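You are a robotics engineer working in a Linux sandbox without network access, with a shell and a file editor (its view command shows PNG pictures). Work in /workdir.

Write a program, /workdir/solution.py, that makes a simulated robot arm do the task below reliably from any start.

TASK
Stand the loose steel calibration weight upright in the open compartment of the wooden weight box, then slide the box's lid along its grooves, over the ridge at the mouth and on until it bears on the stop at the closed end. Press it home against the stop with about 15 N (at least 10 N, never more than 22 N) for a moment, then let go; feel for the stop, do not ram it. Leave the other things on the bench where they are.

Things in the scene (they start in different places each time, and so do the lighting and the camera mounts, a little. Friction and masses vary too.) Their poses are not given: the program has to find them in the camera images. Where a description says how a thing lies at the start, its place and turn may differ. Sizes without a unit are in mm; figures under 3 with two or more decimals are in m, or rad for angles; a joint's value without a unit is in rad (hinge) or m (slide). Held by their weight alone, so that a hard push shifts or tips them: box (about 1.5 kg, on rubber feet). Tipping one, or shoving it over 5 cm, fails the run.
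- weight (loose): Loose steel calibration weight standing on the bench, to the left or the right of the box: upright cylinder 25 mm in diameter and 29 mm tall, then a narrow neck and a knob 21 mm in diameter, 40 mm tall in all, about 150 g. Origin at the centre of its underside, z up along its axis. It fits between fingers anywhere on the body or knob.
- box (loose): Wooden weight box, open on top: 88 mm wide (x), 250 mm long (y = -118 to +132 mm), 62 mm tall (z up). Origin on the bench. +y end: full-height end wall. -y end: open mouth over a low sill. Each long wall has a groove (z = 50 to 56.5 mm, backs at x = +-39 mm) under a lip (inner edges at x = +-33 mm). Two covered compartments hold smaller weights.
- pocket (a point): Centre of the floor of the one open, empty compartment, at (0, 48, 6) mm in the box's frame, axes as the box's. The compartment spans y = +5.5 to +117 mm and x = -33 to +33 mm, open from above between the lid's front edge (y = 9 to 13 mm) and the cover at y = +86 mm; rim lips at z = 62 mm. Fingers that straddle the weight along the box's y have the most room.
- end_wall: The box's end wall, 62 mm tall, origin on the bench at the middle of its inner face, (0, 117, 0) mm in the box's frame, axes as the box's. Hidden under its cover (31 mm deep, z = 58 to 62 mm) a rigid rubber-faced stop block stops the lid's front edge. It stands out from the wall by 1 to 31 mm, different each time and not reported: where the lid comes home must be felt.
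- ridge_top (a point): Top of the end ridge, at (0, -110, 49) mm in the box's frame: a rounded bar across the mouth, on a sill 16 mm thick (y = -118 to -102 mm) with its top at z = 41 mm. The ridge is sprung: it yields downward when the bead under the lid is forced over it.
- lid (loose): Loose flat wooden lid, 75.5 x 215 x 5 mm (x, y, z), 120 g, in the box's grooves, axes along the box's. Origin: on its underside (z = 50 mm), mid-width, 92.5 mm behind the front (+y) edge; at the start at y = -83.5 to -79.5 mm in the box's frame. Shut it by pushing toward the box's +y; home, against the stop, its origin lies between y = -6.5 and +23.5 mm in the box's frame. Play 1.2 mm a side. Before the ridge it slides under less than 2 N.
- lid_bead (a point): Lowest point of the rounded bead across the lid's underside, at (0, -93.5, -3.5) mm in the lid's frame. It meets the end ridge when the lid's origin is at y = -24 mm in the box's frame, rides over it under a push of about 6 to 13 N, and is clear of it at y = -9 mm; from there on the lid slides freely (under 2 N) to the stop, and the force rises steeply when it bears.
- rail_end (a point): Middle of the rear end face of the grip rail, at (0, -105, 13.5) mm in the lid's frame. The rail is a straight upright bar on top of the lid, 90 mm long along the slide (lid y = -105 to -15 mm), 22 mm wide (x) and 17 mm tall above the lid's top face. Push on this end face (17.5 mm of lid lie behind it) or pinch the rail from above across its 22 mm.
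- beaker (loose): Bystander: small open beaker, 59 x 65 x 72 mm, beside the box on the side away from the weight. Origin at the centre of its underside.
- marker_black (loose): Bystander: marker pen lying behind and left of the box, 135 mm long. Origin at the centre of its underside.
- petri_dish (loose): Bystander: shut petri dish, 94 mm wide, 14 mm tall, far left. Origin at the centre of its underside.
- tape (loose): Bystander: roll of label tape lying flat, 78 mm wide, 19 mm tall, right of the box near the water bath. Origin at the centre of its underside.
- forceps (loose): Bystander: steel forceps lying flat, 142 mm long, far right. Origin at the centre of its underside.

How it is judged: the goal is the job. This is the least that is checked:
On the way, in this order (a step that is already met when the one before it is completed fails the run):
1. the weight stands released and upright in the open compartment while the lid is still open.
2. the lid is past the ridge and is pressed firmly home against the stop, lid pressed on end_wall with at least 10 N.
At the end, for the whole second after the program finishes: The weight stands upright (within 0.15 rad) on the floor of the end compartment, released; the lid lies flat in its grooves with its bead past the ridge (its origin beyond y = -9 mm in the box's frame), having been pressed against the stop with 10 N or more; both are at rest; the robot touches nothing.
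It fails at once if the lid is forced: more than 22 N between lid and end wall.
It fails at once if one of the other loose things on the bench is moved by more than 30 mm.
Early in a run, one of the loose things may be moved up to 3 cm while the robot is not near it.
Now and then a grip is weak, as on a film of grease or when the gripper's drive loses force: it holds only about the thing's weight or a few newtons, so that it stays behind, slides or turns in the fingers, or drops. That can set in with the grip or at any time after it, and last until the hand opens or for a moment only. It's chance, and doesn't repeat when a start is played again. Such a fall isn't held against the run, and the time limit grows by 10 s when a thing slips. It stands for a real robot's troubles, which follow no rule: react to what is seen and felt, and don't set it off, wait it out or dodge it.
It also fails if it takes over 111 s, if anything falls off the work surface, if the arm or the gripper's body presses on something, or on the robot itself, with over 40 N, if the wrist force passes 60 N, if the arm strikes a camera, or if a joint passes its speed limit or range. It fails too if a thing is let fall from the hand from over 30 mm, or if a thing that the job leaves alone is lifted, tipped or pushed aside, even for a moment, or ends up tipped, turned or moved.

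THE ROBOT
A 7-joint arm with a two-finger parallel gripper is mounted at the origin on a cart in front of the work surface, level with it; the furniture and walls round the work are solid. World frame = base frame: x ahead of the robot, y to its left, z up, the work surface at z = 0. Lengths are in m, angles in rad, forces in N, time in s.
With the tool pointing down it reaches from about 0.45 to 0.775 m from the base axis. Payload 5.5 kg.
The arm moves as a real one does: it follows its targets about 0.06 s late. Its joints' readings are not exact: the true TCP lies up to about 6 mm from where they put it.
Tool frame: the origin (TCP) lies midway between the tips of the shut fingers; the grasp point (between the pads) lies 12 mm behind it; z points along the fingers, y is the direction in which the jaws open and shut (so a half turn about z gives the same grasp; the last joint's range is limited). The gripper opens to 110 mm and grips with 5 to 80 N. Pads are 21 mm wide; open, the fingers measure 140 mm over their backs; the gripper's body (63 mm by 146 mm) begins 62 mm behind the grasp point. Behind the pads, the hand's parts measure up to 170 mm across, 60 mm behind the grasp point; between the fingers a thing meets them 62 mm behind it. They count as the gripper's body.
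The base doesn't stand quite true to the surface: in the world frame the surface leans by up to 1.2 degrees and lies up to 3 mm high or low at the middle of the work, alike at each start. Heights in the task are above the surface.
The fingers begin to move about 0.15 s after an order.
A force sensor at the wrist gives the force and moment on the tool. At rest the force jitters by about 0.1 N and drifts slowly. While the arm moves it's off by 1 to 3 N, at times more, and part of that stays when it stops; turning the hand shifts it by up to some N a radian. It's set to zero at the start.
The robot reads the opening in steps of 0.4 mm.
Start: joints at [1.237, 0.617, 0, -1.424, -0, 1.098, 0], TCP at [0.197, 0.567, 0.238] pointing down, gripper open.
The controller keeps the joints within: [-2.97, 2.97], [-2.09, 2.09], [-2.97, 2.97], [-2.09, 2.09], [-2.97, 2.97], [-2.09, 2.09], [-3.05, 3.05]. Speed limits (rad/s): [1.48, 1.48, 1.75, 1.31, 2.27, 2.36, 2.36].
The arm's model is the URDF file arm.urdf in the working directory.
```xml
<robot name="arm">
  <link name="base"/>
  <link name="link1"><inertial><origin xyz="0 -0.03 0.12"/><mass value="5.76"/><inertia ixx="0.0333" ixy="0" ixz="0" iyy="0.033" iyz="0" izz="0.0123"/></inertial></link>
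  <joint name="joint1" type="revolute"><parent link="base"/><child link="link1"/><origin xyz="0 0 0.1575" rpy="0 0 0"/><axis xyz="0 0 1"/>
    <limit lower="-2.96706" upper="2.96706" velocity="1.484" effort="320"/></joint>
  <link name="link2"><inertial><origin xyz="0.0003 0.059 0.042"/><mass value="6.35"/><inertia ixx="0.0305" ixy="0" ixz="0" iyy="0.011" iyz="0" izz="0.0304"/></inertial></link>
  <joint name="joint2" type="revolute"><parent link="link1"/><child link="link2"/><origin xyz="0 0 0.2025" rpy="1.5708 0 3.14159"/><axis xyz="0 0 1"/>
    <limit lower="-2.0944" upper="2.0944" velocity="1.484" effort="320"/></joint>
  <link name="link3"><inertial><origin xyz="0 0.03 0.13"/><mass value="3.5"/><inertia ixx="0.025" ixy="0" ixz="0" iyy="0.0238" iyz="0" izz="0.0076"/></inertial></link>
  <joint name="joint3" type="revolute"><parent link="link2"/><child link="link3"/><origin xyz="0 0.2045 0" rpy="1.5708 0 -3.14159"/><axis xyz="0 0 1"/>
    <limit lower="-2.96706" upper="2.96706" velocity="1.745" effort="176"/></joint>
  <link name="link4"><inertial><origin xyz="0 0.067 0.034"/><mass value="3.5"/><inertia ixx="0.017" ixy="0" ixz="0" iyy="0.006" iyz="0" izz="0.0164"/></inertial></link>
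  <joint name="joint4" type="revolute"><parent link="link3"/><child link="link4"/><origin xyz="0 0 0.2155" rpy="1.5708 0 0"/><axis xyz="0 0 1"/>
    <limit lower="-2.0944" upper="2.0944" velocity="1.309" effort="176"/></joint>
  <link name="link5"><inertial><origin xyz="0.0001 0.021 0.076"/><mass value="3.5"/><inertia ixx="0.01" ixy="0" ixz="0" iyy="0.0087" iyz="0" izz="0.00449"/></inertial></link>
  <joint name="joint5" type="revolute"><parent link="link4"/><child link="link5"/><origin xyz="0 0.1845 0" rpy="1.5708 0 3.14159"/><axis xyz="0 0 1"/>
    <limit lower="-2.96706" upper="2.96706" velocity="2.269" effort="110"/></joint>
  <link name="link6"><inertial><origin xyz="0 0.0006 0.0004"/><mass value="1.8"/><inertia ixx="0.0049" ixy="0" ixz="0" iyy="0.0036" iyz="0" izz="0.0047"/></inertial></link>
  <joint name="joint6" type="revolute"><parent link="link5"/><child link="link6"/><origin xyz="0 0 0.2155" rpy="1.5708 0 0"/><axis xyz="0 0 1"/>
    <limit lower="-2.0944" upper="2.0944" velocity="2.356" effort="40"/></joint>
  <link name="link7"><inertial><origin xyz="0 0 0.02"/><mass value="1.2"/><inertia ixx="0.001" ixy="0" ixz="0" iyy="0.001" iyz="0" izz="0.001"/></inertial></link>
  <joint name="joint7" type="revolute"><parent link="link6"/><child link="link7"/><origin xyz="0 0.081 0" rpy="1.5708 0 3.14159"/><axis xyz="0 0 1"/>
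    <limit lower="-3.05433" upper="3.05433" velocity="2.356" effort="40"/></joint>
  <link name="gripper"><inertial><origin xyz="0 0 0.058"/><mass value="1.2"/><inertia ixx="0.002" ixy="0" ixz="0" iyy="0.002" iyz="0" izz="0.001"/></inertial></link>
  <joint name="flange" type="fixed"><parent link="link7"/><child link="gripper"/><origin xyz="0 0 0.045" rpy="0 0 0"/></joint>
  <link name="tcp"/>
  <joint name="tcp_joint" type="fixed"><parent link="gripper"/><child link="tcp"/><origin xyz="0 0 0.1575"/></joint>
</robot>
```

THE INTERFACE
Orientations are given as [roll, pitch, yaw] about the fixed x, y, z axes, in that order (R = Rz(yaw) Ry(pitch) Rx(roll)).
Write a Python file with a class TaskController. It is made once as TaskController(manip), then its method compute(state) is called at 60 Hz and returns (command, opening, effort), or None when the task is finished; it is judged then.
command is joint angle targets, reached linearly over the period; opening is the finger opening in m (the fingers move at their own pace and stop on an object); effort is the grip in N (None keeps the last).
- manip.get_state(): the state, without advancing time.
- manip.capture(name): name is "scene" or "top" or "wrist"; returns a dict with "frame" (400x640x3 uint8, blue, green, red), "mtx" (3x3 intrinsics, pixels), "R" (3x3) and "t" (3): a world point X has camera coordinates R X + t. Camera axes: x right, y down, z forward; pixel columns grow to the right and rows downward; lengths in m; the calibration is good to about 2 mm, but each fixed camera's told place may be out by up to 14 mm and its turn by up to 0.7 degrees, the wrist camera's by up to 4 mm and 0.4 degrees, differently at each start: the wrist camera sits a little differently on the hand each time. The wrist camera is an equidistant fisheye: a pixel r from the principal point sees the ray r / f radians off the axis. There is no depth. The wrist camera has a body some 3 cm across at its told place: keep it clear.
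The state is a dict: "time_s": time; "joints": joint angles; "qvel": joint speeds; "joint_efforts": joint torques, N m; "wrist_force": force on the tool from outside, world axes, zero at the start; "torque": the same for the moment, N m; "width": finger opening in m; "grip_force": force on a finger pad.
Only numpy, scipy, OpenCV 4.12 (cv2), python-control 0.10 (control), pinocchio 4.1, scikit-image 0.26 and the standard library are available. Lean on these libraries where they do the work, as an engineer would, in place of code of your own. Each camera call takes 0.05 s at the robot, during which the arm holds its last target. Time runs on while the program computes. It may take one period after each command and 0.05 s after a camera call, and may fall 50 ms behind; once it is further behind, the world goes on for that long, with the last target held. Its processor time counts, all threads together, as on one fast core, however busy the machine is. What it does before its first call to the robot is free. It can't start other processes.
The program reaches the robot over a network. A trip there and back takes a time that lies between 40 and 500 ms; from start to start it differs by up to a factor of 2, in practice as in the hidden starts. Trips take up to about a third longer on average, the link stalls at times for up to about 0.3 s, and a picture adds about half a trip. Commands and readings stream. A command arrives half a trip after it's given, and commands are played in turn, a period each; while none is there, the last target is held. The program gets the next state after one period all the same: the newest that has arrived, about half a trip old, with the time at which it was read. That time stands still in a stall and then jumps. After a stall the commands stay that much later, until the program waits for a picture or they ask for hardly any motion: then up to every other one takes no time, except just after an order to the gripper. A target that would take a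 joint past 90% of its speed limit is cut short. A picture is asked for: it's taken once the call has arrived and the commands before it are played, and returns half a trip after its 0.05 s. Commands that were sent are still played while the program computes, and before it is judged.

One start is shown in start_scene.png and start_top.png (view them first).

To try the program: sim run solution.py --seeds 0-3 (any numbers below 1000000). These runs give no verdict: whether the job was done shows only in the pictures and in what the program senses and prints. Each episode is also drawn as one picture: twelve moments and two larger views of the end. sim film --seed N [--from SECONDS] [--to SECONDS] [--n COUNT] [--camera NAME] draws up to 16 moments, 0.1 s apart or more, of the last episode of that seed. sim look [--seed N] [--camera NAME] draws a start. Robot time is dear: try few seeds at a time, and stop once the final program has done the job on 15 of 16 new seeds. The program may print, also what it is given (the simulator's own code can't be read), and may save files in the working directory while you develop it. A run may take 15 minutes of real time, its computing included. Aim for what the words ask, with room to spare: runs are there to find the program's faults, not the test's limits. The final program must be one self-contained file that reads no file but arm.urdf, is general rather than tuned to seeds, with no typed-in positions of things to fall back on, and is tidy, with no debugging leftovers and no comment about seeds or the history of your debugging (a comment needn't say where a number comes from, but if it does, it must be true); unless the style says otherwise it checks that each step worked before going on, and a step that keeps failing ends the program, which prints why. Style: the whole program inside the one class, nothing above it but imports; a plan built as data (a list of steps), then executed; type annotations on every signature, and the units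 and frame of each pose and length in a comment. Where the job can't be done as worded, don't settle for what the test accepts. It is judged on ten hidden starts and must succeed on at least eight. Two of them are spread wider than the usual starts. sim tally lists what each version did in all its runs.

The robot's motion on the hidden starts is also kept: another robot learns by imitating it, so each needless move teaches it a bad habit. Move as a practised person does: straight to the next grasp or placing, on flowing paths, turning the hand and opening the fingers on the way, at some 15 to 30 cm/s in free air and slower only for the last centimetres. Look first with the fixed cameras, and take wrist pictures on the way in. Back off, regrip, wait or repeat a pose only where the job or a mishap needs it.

View /workdir/start_scene.png

View /workdir/start_top.png

```bash
cd /workdir; ls -la; sim --help; sim run --help; sim look --help; sim film --help; nproc; which python python3; python3 -c "import cv2, pinocchio, scipy; print(cv2.__version__)"
```

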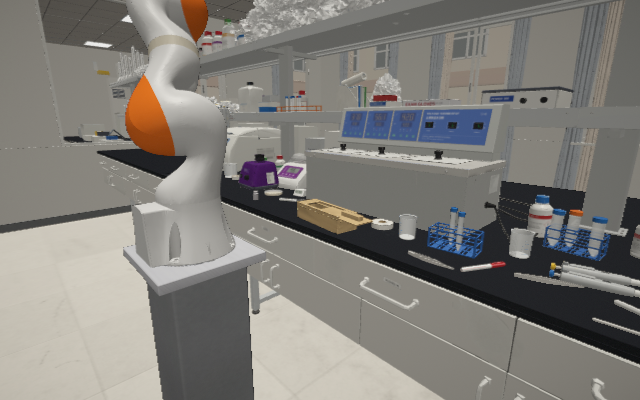

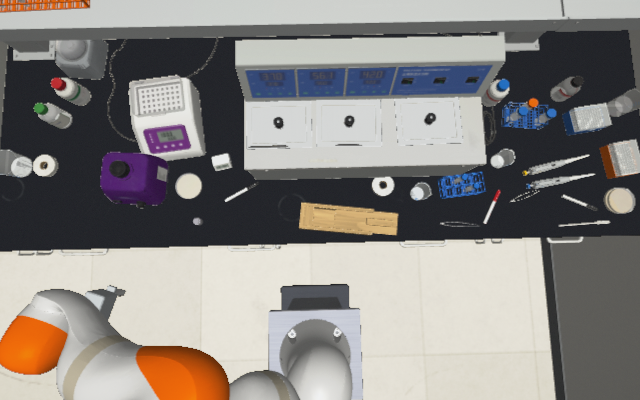

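```text
total 616
drwxr-xr-x  3 agent agent   4096 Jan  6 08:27 .
drwxr-xr-x 23 root  root    4096 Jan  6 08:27 ..
-rw-r--r--  1 agent agent   3287 Jan  1  1970 arm.urdf
drwxr-xr-x  2 agent agent   4096 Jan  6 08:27 pics
-rw-r--r--  1 agent agent 302819 Jan  1  1970 start_scene.png
-rw-r--r--  1 agent agent 308280 Jan  1  1970 start_top.png
usage: sim [-h] {run,look,film,tally} ...

positional arguments:
  {run,look,film,tally}

options:
  -h, --help            show this help message and exit
usage: sim run [-h] [--seeds SEEDS] [--film] program

positional arguments:
  program

options:
  -h, --help     show this help message and exit
  --seeds SEEDS
  --film
usage: sim look [-h] [--seed SEED] [--camera CAMERA]

options:
  -h, --help       show this help message and exit
  --seed SEED
  --camera CAMERA
usage: sim film [-h] [--seed SEED] [--from START] [--to STOP] [--n N]
                [--camera CAMERA]

options:
  -h, --help       show this help message and exit
  --seed SEED
  --from START
  --to STOP
  --n N
  --camera CAMERA
4
/bin/python
/bin/python3
4.12.0
```

```bash
cd /workdir; ls pics; for s in 1 2 3; do sim look --seed $s --camera top; done; sim look --seed 1 --camera wrist; sim look --seed 1; ls pics; sim tally
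```

```text
picture: /workdir/pics/look_1.png
picture: /workdir/pics/look_2.png
picture: /workdir/pics/look_3.png
picture: /workdir/pics/look_4.png
picture: /workdir/pics/look_5.png
look_1.png
look_2.png
look_3.png
look_4.png
look_5.png
no runs yet
```

```bash
cd /workdir; for s in 4 5 6 7 8 9 10 11 12; do sim look --seed $s --camera top >/dev/null; done; python -c "
import cv2,numpy as np
ims=[cv2.imread(f'pics/look_{i}.png') for i in [1,2,3]+list(range(6,15))]
print(ims[0].shape)
c=[cv2.resize(i[140:260,140:520],None,fx=2,fy=2,interpolation=cv2.INTER_CUBIC) for i in ims]
cv2.imwrite('m.png',np.vstack([np.hstack(c[i:i+2]) for i in range(0,12,2)]))"
```

View /workdir/m.png

View /workdir/pics/look_4.png

```text
(400, 640, 3)
```

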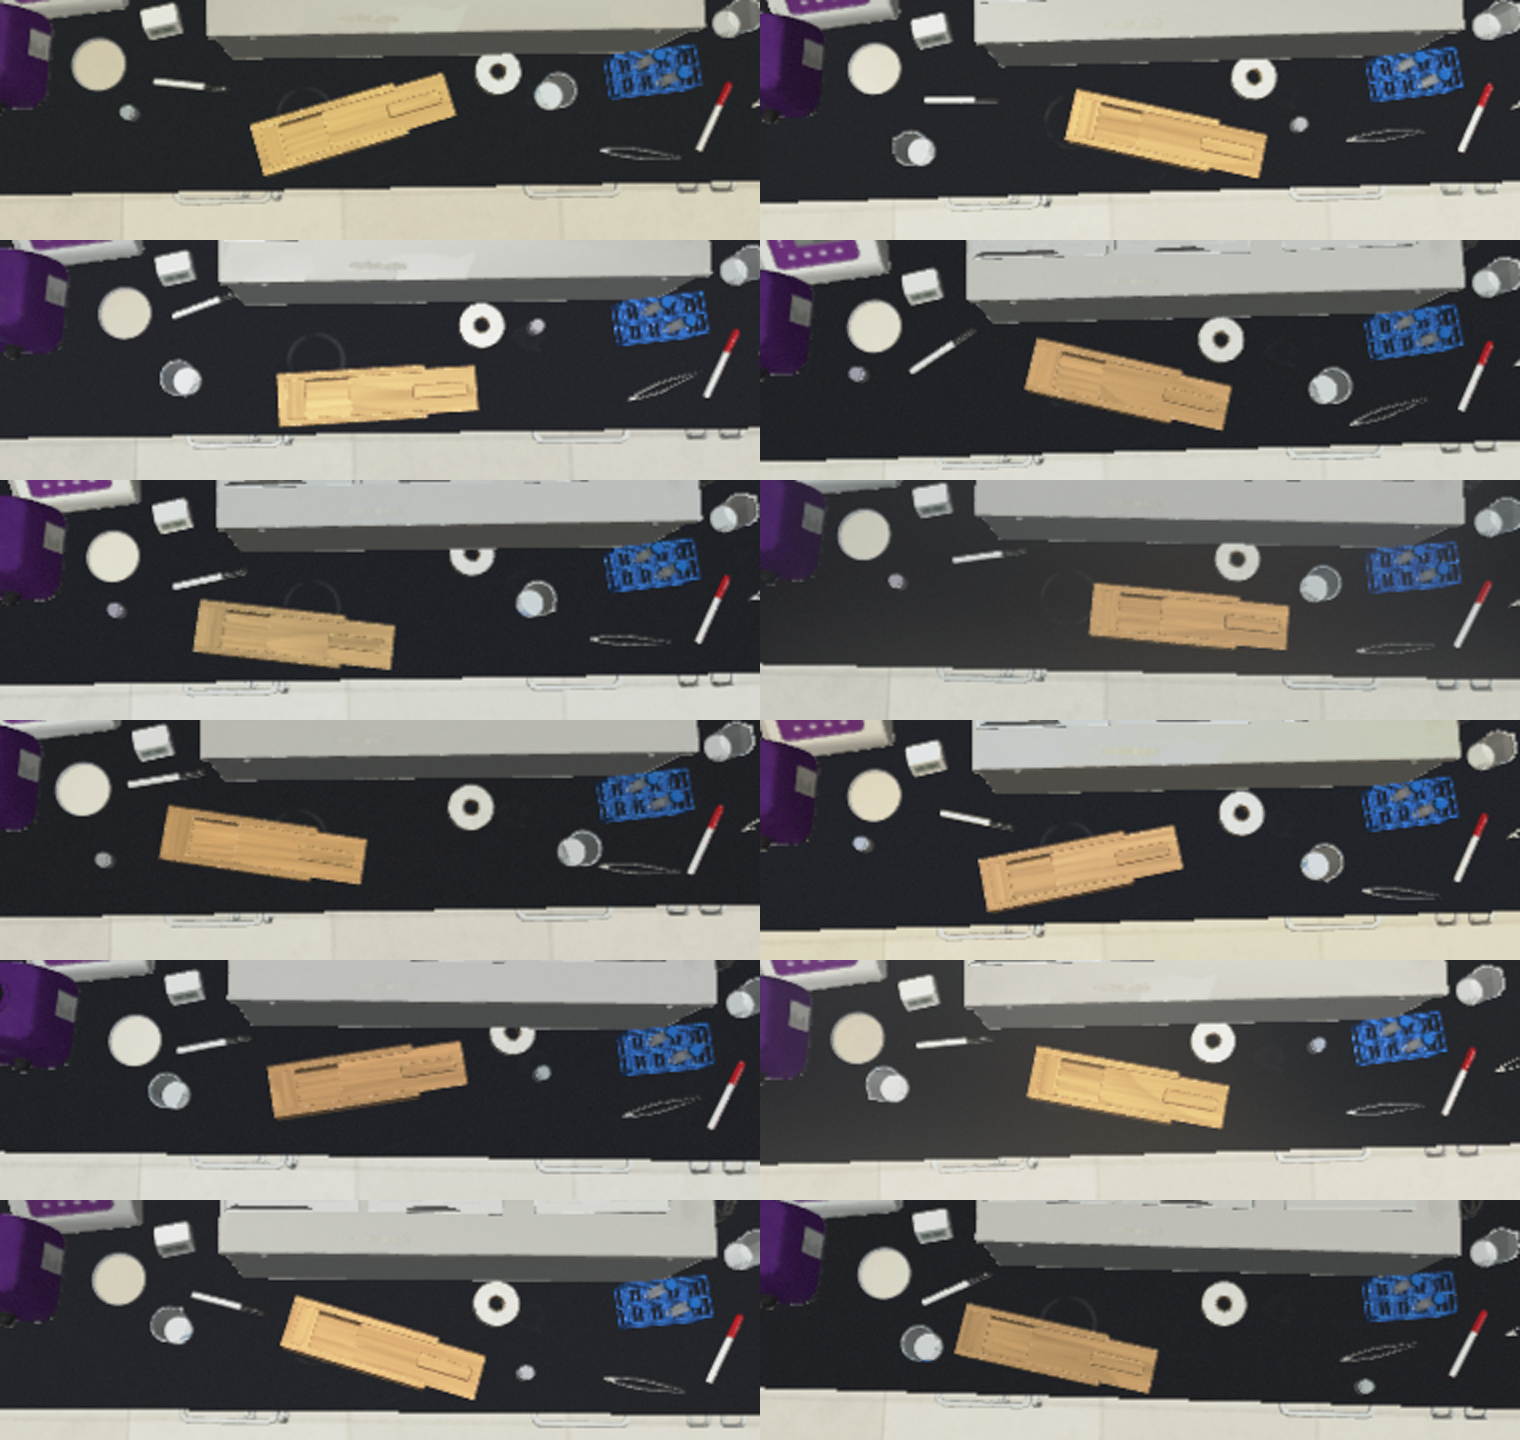

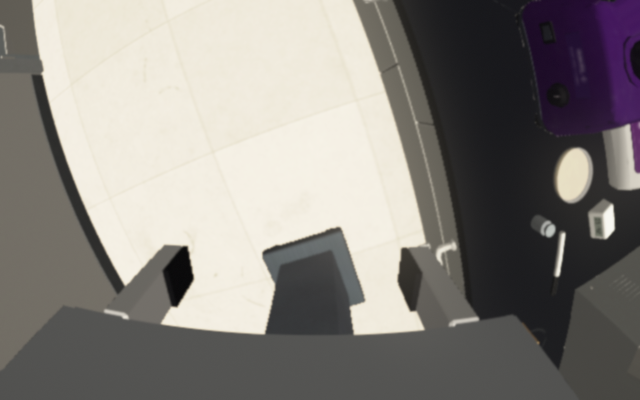

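```bash
cd /workdir; mkdir -p d; cat > p0.py <<'E'
import numpy as np, pickle, time
class TaskController:
    def __init__(s, m):
        s.m=m; s.n=0
    def compute(s, st):
        s.n+=1
        if s.n==1:
            print(st)
            d={'st':st}
            for c in ['top','scene','wrist']:
                d[c]=s.m.capture(c); print(c,{k:v for k,v in d[c].items() if k!='frame'}, s.m.get_state()['time_s'])
            pickle.dump(d,open('d/p0.pkl','wb'))
        print(st['time_s'])
        if s.n>5: return None
        return st['joints'],0.11,None
E
sim run p0.py --seeds 1; ls d
```

```text
seed 1: ran (2.58 s)
  peaks (forces smoothed over 0.04 s; joint_speed as a share of its limit): {'wrist_N': 0.09, 'joint_speed': 0.0}
  printed:
    {'time_s': 0.0, 'joints': array([ 1.23700568e+00,  6.17314787e-01,  5.90497566e-06, -1.42442159e+00,
            9.08305848e-06,  1.09831350e+00, -1.34854435e-05]), 'qvel': array([-6.49374632e-04, -3.48147821e-06,  9.88856988e-04,  6.86294113e-04,
            2.95173607e-04,  7.85362256e-04,  4.91711468e-04]), 'joint_efforts': array([ 3.98100399e-01, -5.96256710e+01, -2.56017334e-01,  2.50425177e+01,
           -5.96312140e-01, -5.85766385e-02,  1.86921548e-02]), 'wrist_force': array([0., 0., 0.]), 'torque': array([ 0.00410873, -0.00940057,  0.00278126]), 'grip_force': 0.0, 'width': 0.110528}
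    top {'mtx': array([[393.02174278,   0.        , 319.7838437 ],
           [  0.        , 393.02174278, 198.29580856],
           [  0.        ,   0.        ,   1.        ]]), 'R': array([[-0.01894308, -0.99972174,  0.01405692],
           [-0.99414922,  0.01733839, -0.10661481],
           [ 0.10634142, -0.01599429, -0.99420103]]), 't': array([9.82395690e-04, 4.91232224e-01, 1.31707878e+00])} 0.2583
    scene {'mtx': array([[327.53195672,   0.        , 324.67710762],
           [  0.        , 327.53195672, 199.41236616],
           [  0.        ,   0.        ,   1.        ]]), 'R': array([[ 0.7287437 , -0.68475113,  0.00696529],
           [-0.15705333, -0.17702645, -0.97159451],
           [ 0.66653347,  0.70694945, -0.23654936]]), 't': array([-0.39609489,  0.14353126,  0.94294671])} 0.625
    wrist {'mtx': array([[309.70691629,   0.        , 315.68573599],
           [  0.        , 309.70691629, 197.91831519],
           [  0.        ,   0.        ,   1.        ]]), 'R': array([[ 9.44721160e-01, -3.27874683e-01, -3.48883694e-04],
           [-3.12398223e-01, -9.00450131e-01,  3.02649816e-01],
           [-9.95453650e-02, -2.85810695e-01, -9.53101761e-01]]), 't': array([-0.00973812,  0.53291844,  0.56340609])} 0.9833
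    0.0
    1.0
    1.025
    1.0417
    1.0583
    1.075
seed 1 drawn, picture: /workdir/pics/film_1_1.png
1 run
p0.pkl
```

```bash
cd /workdir; cat > kin.py <<'E'
import numpy as np, pinocchio as pin, cv2
M=pin.buildModelFromUrdf('arm.urdf'); D=M.createData(); F=M.getFrameId('tcp')
def fk(q):
    pin.framesForwardKinematics(M,D,np.array(q,float)); return D.oMf[F].homogeneous.copy()
def pix2plane(c,uv,z,fish=False):
    K=c['mtx']; x=(np.array(uv,float)-K[:2,2])/K[0,0]
    if fish:
        r=np.linalg.norm(x); d=np.r_[x/r*np.sin(r),np.cos(r)]
    else: d=np.r_[x,1]
    d=c['R'].T@d; C=-c['R'].T@c['t']; return C+d*(z-C[2])/d[2]
E
python -c "
from kin import *
import pickle
np.set_printoptions(precision=4,suppress=True)
d=pickle.load(open('d/p0.pkl','rb'));T=fk(d['st']['joints']);print(T)
w=d['wrist'];C=np.eye(4);C[:3,:3]=w['R'].T;C[:3,3]=-w['R'].T@w['t'];print(np.linalg.inv(T)@C)
for n in ['top','scene']:print(-d[n]['R'].T@d[n]['t'])
t=d['top']
def P(x,y,z=0):return pix2plane(t,(140+x/2,140+y/2),z)
print('weight',P(128,112,.02),'box',P(250,125,.06),P(263,175,.06),P(443,73,.055),P(457,115,.055))
print('bath',P(245,58),P(660,45),'edge',P(0,194),P(750,183),'purple',P(55,110),'rack',P(615,98),'petri',P(98,63),'tape',P(497,72))
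for z in [.1,.15,.2,.25]: print(z,P(210,37,z),P(700,25,z))
cv2.imwrite('m.png',np.vstack([cv2.resize(d['scene']['frame'][80:300,180:560],None,fx=3.5,fy=3.5,interpolation=cv2.INTER_CUBIC),cv2.resize(d['top']['frame'][20:260,140:520],None,fx=3.5,fy=3.5,interpolation=cv2.INTER_CUBIC)]))
"
```

View /workdir/m.png

```text
[[-0.3276 -0.9448  0.0005  0.1966]
 [-0.9448  0.3276  0.0015  0.5669]
 [-0.0015  0.     -1.      0.2375]
 [ 0.      0.      0.      1.    ]]
[[ 0.0003  0.9526  0.3041 -0.0786]
 [-1.      0.0002  0.0004 -0.0101]
 [ 0.0003 -0.3041  0.9526 -0.1381]
 [ 0.      0.      0.      1.    ]]
[0.3483 0.0135 1.3618]
[-0.3173 -0.9124  0.3653]
weight [0.5066 0.388  0.02  ] box [0.4767 0.1748 0.06  ] [0.3934 0.1537 0.06  ] [ 0.5595 -0.1494  0.055 ] [ 0.4879 -0.1708  0.055 ]
bath [0.6008 0.1905 0.    ] [ 0.6121 -0.5424  0.    ] edge [0.3714 0.6102 0.    ] [ 0.366  -0.6851  0.    ] purple [0.5147 0.5197 0.    ] rack [ 0.519  -0.4573  0.    ] petri [0.5961 0.4468 0.    ] tape [ 0.5686 -0.2514  0.    ]
0.1 [0.6178 0.2342 0.1   ] [ 0.625  -0.5697  0.1   ]
0.15 [0.6071 0.2255 0.15  ] [ 0.6141 -0.5466  0.15  ]
0.2 [0.5965 0.2167 0.2   ] [ 0.6031 -0.5235  0.2   ]
0.25 [0.5858 0.208  0.25  ] [ 0.5921 -0.5004  0.25  ]
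```

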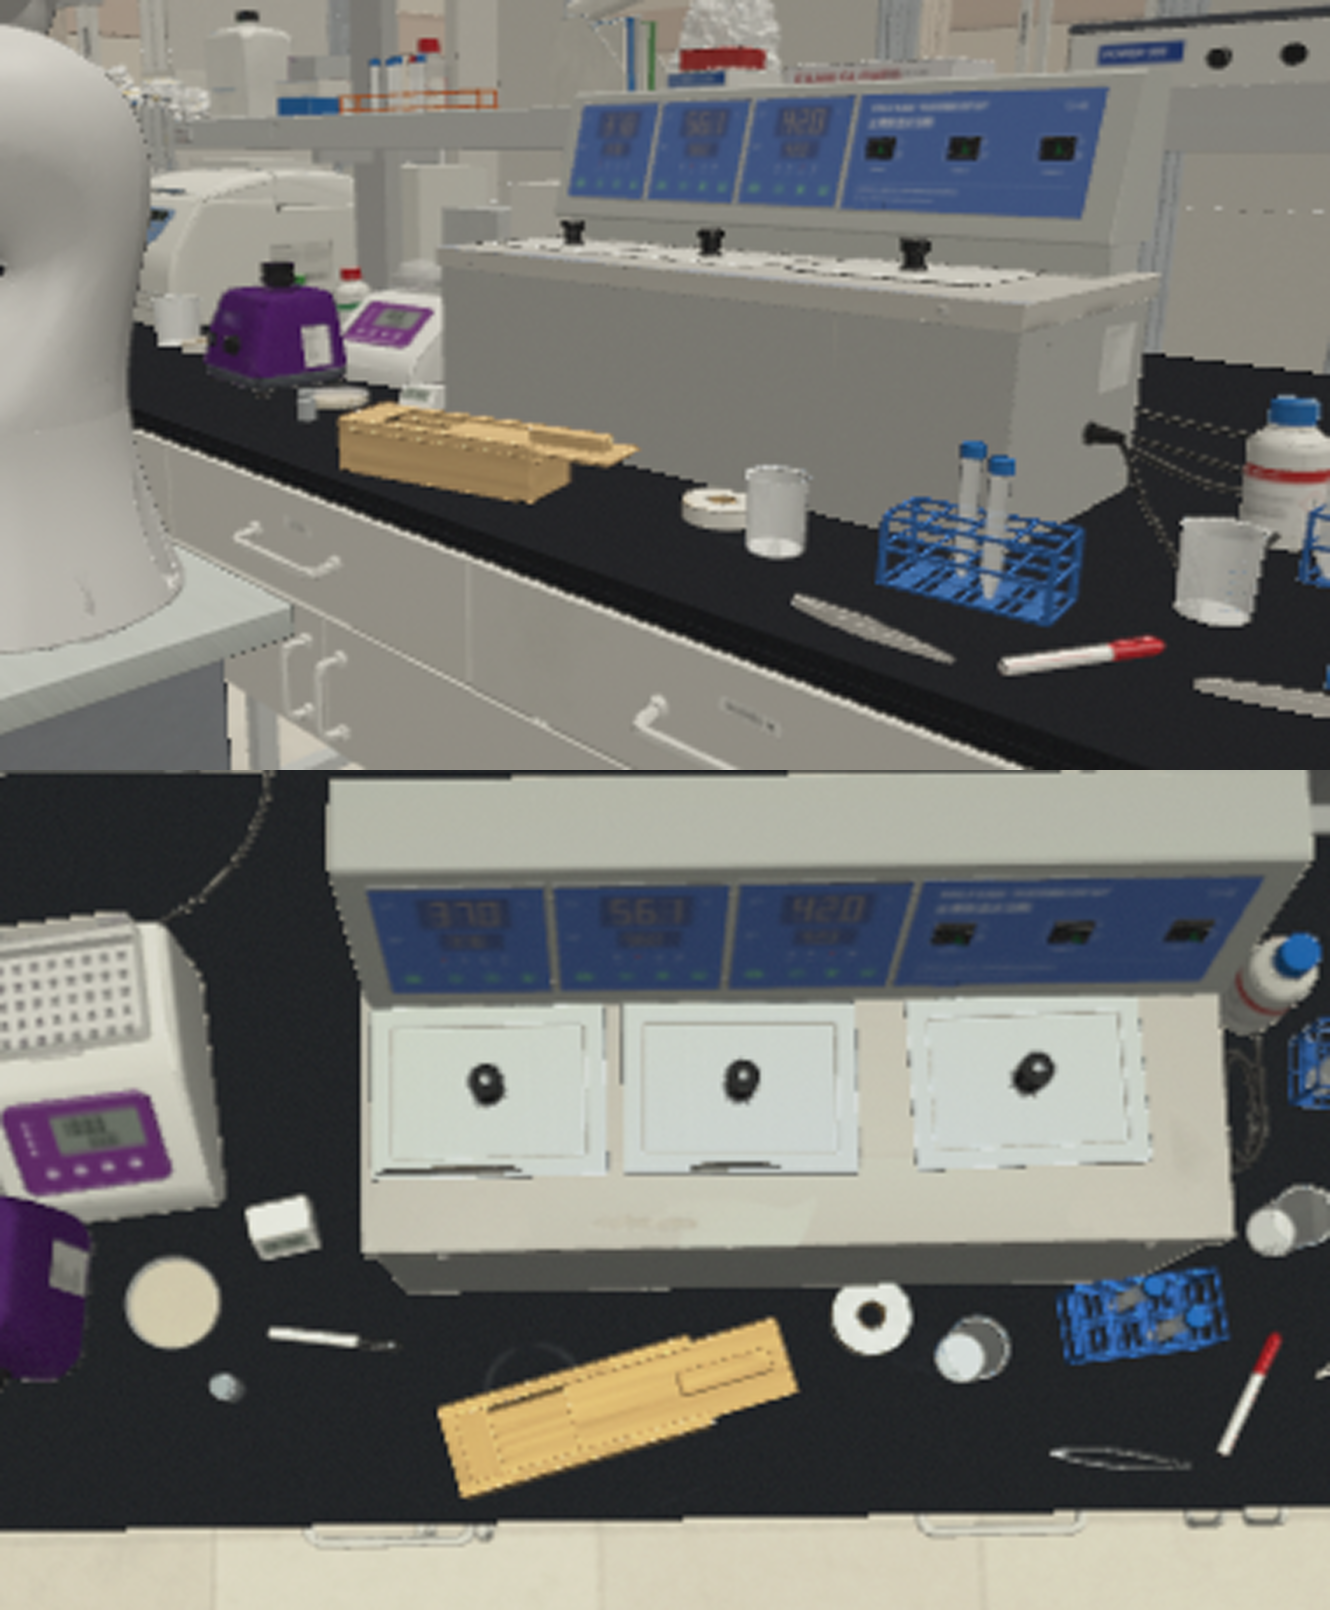

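```bash
cd /workdir; python -c "
from kin import *
import pickle
np.set_printoptions(precision=4,suppress=True)
d=pickle.load(open('d/p0.pkl','rb'))
P=[d[n]['mtx']@np.c_[d[n]['R'],d[n]['t']] for n in ['scene','top']]
def tri(a,b):
    X=cv2.triangulatePoints(P[0],P[1],np.array([180+a[0]/3.5,80+a[1]/3.5]),np.array([140+b[0]/3.5,20+(b[1]-770)/3.5]));return (X[:3]/X[3]).ravel()
print('bath TR',tri((1020,307),(1232,1240)),'TL',tri((440,252),(362,1252)),'tube',tri((973,445),(1155,1283)),tri((1001,460),(1197,1315)),'weight',tri((307,405),(226,1388)),'knob',tri((710,232),(741,1080)))
"; for s in 13 14 15 16 17 18 19 20 21 22 23 24 25 26 27 28 29 30 31 32 33 34 35 36; do sim look --seed $s --camera top >/dev/null; done; python -c "
import cv2,numpy as np
ims=[cv2.imread(f'pics/look_{i}.png') for i in range(15,39)]
c=[cv2.resize(i[140:260,140:520],None,fx=1.4,fy=1.4,interpolation=cv2.INTER_CUBIC) for i in ims]
cv2.imwrite('m.png',np.vstack([np.hstack(c[i:i+3]) for i in range(0,24,3)]))"
```

View /workdir/m.png

```text
bath TR [ 0.5954 -0.5229  0.2323] TL [0.6023 0.21   0.2256] tube [ 0.5814 -0.5024  0.1172] [ 0.5507 -0.5394  0.1177] weight [0.5135 0.3828 0.0133] knob [ 0.7323 -0.1098  0.2612]
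```

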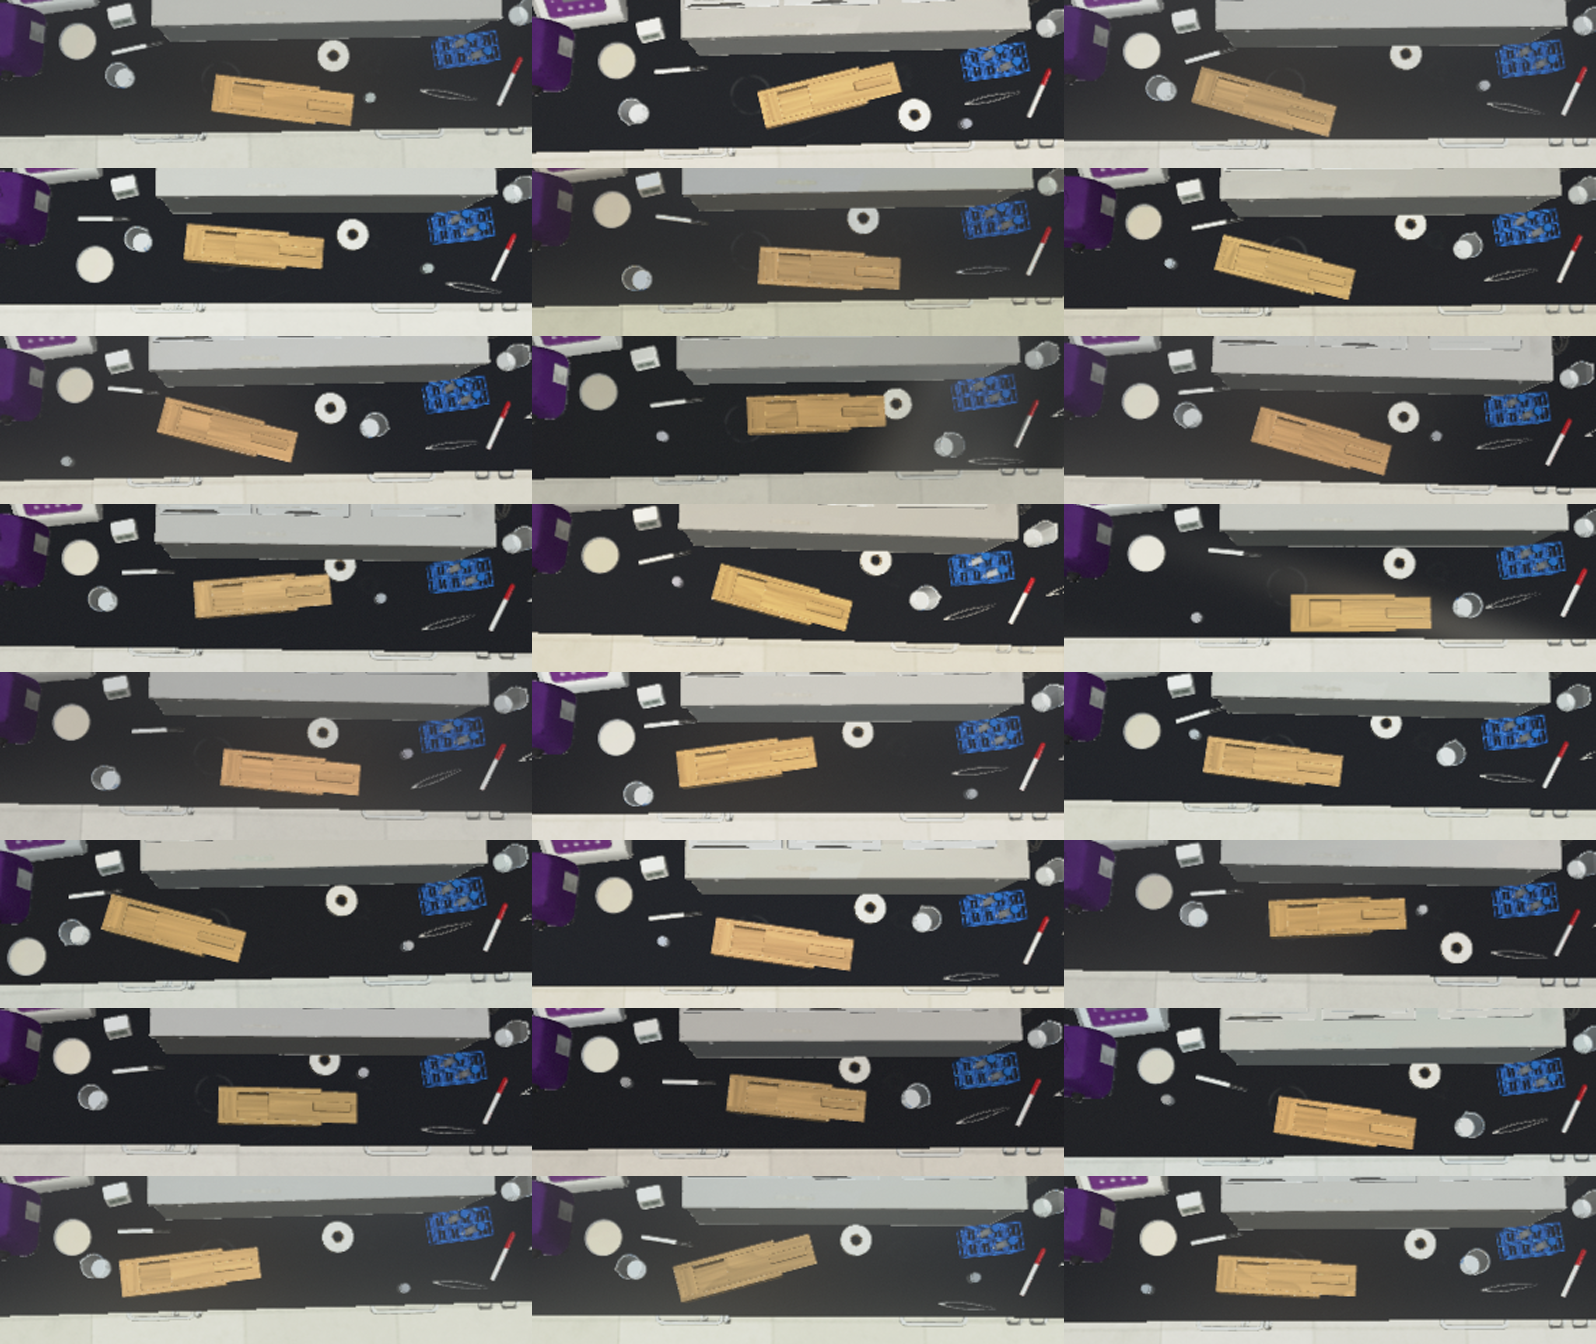

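```bash
cd /workdir; sim look --seed 17 --camera scene; python -c "
import cv2,numpy as np
a=cv2.imread('pics/look_19.png');b=cv2.imread('pics/look_39.png')
cv2.imwrite('m.png',np.vstack([cv2.resize(a[120:280,100:560],None,fx=3,fy=3,interpolation=cv2.INTER_CUBIC),cv2.resize(b[140:320,140:600],None,fx=3,fy=3,interpolation=cv2.INTER_CUBIC)]))"
```

View /workdir/m.png

```text
picture: /workdir/pics/look_39.png
```

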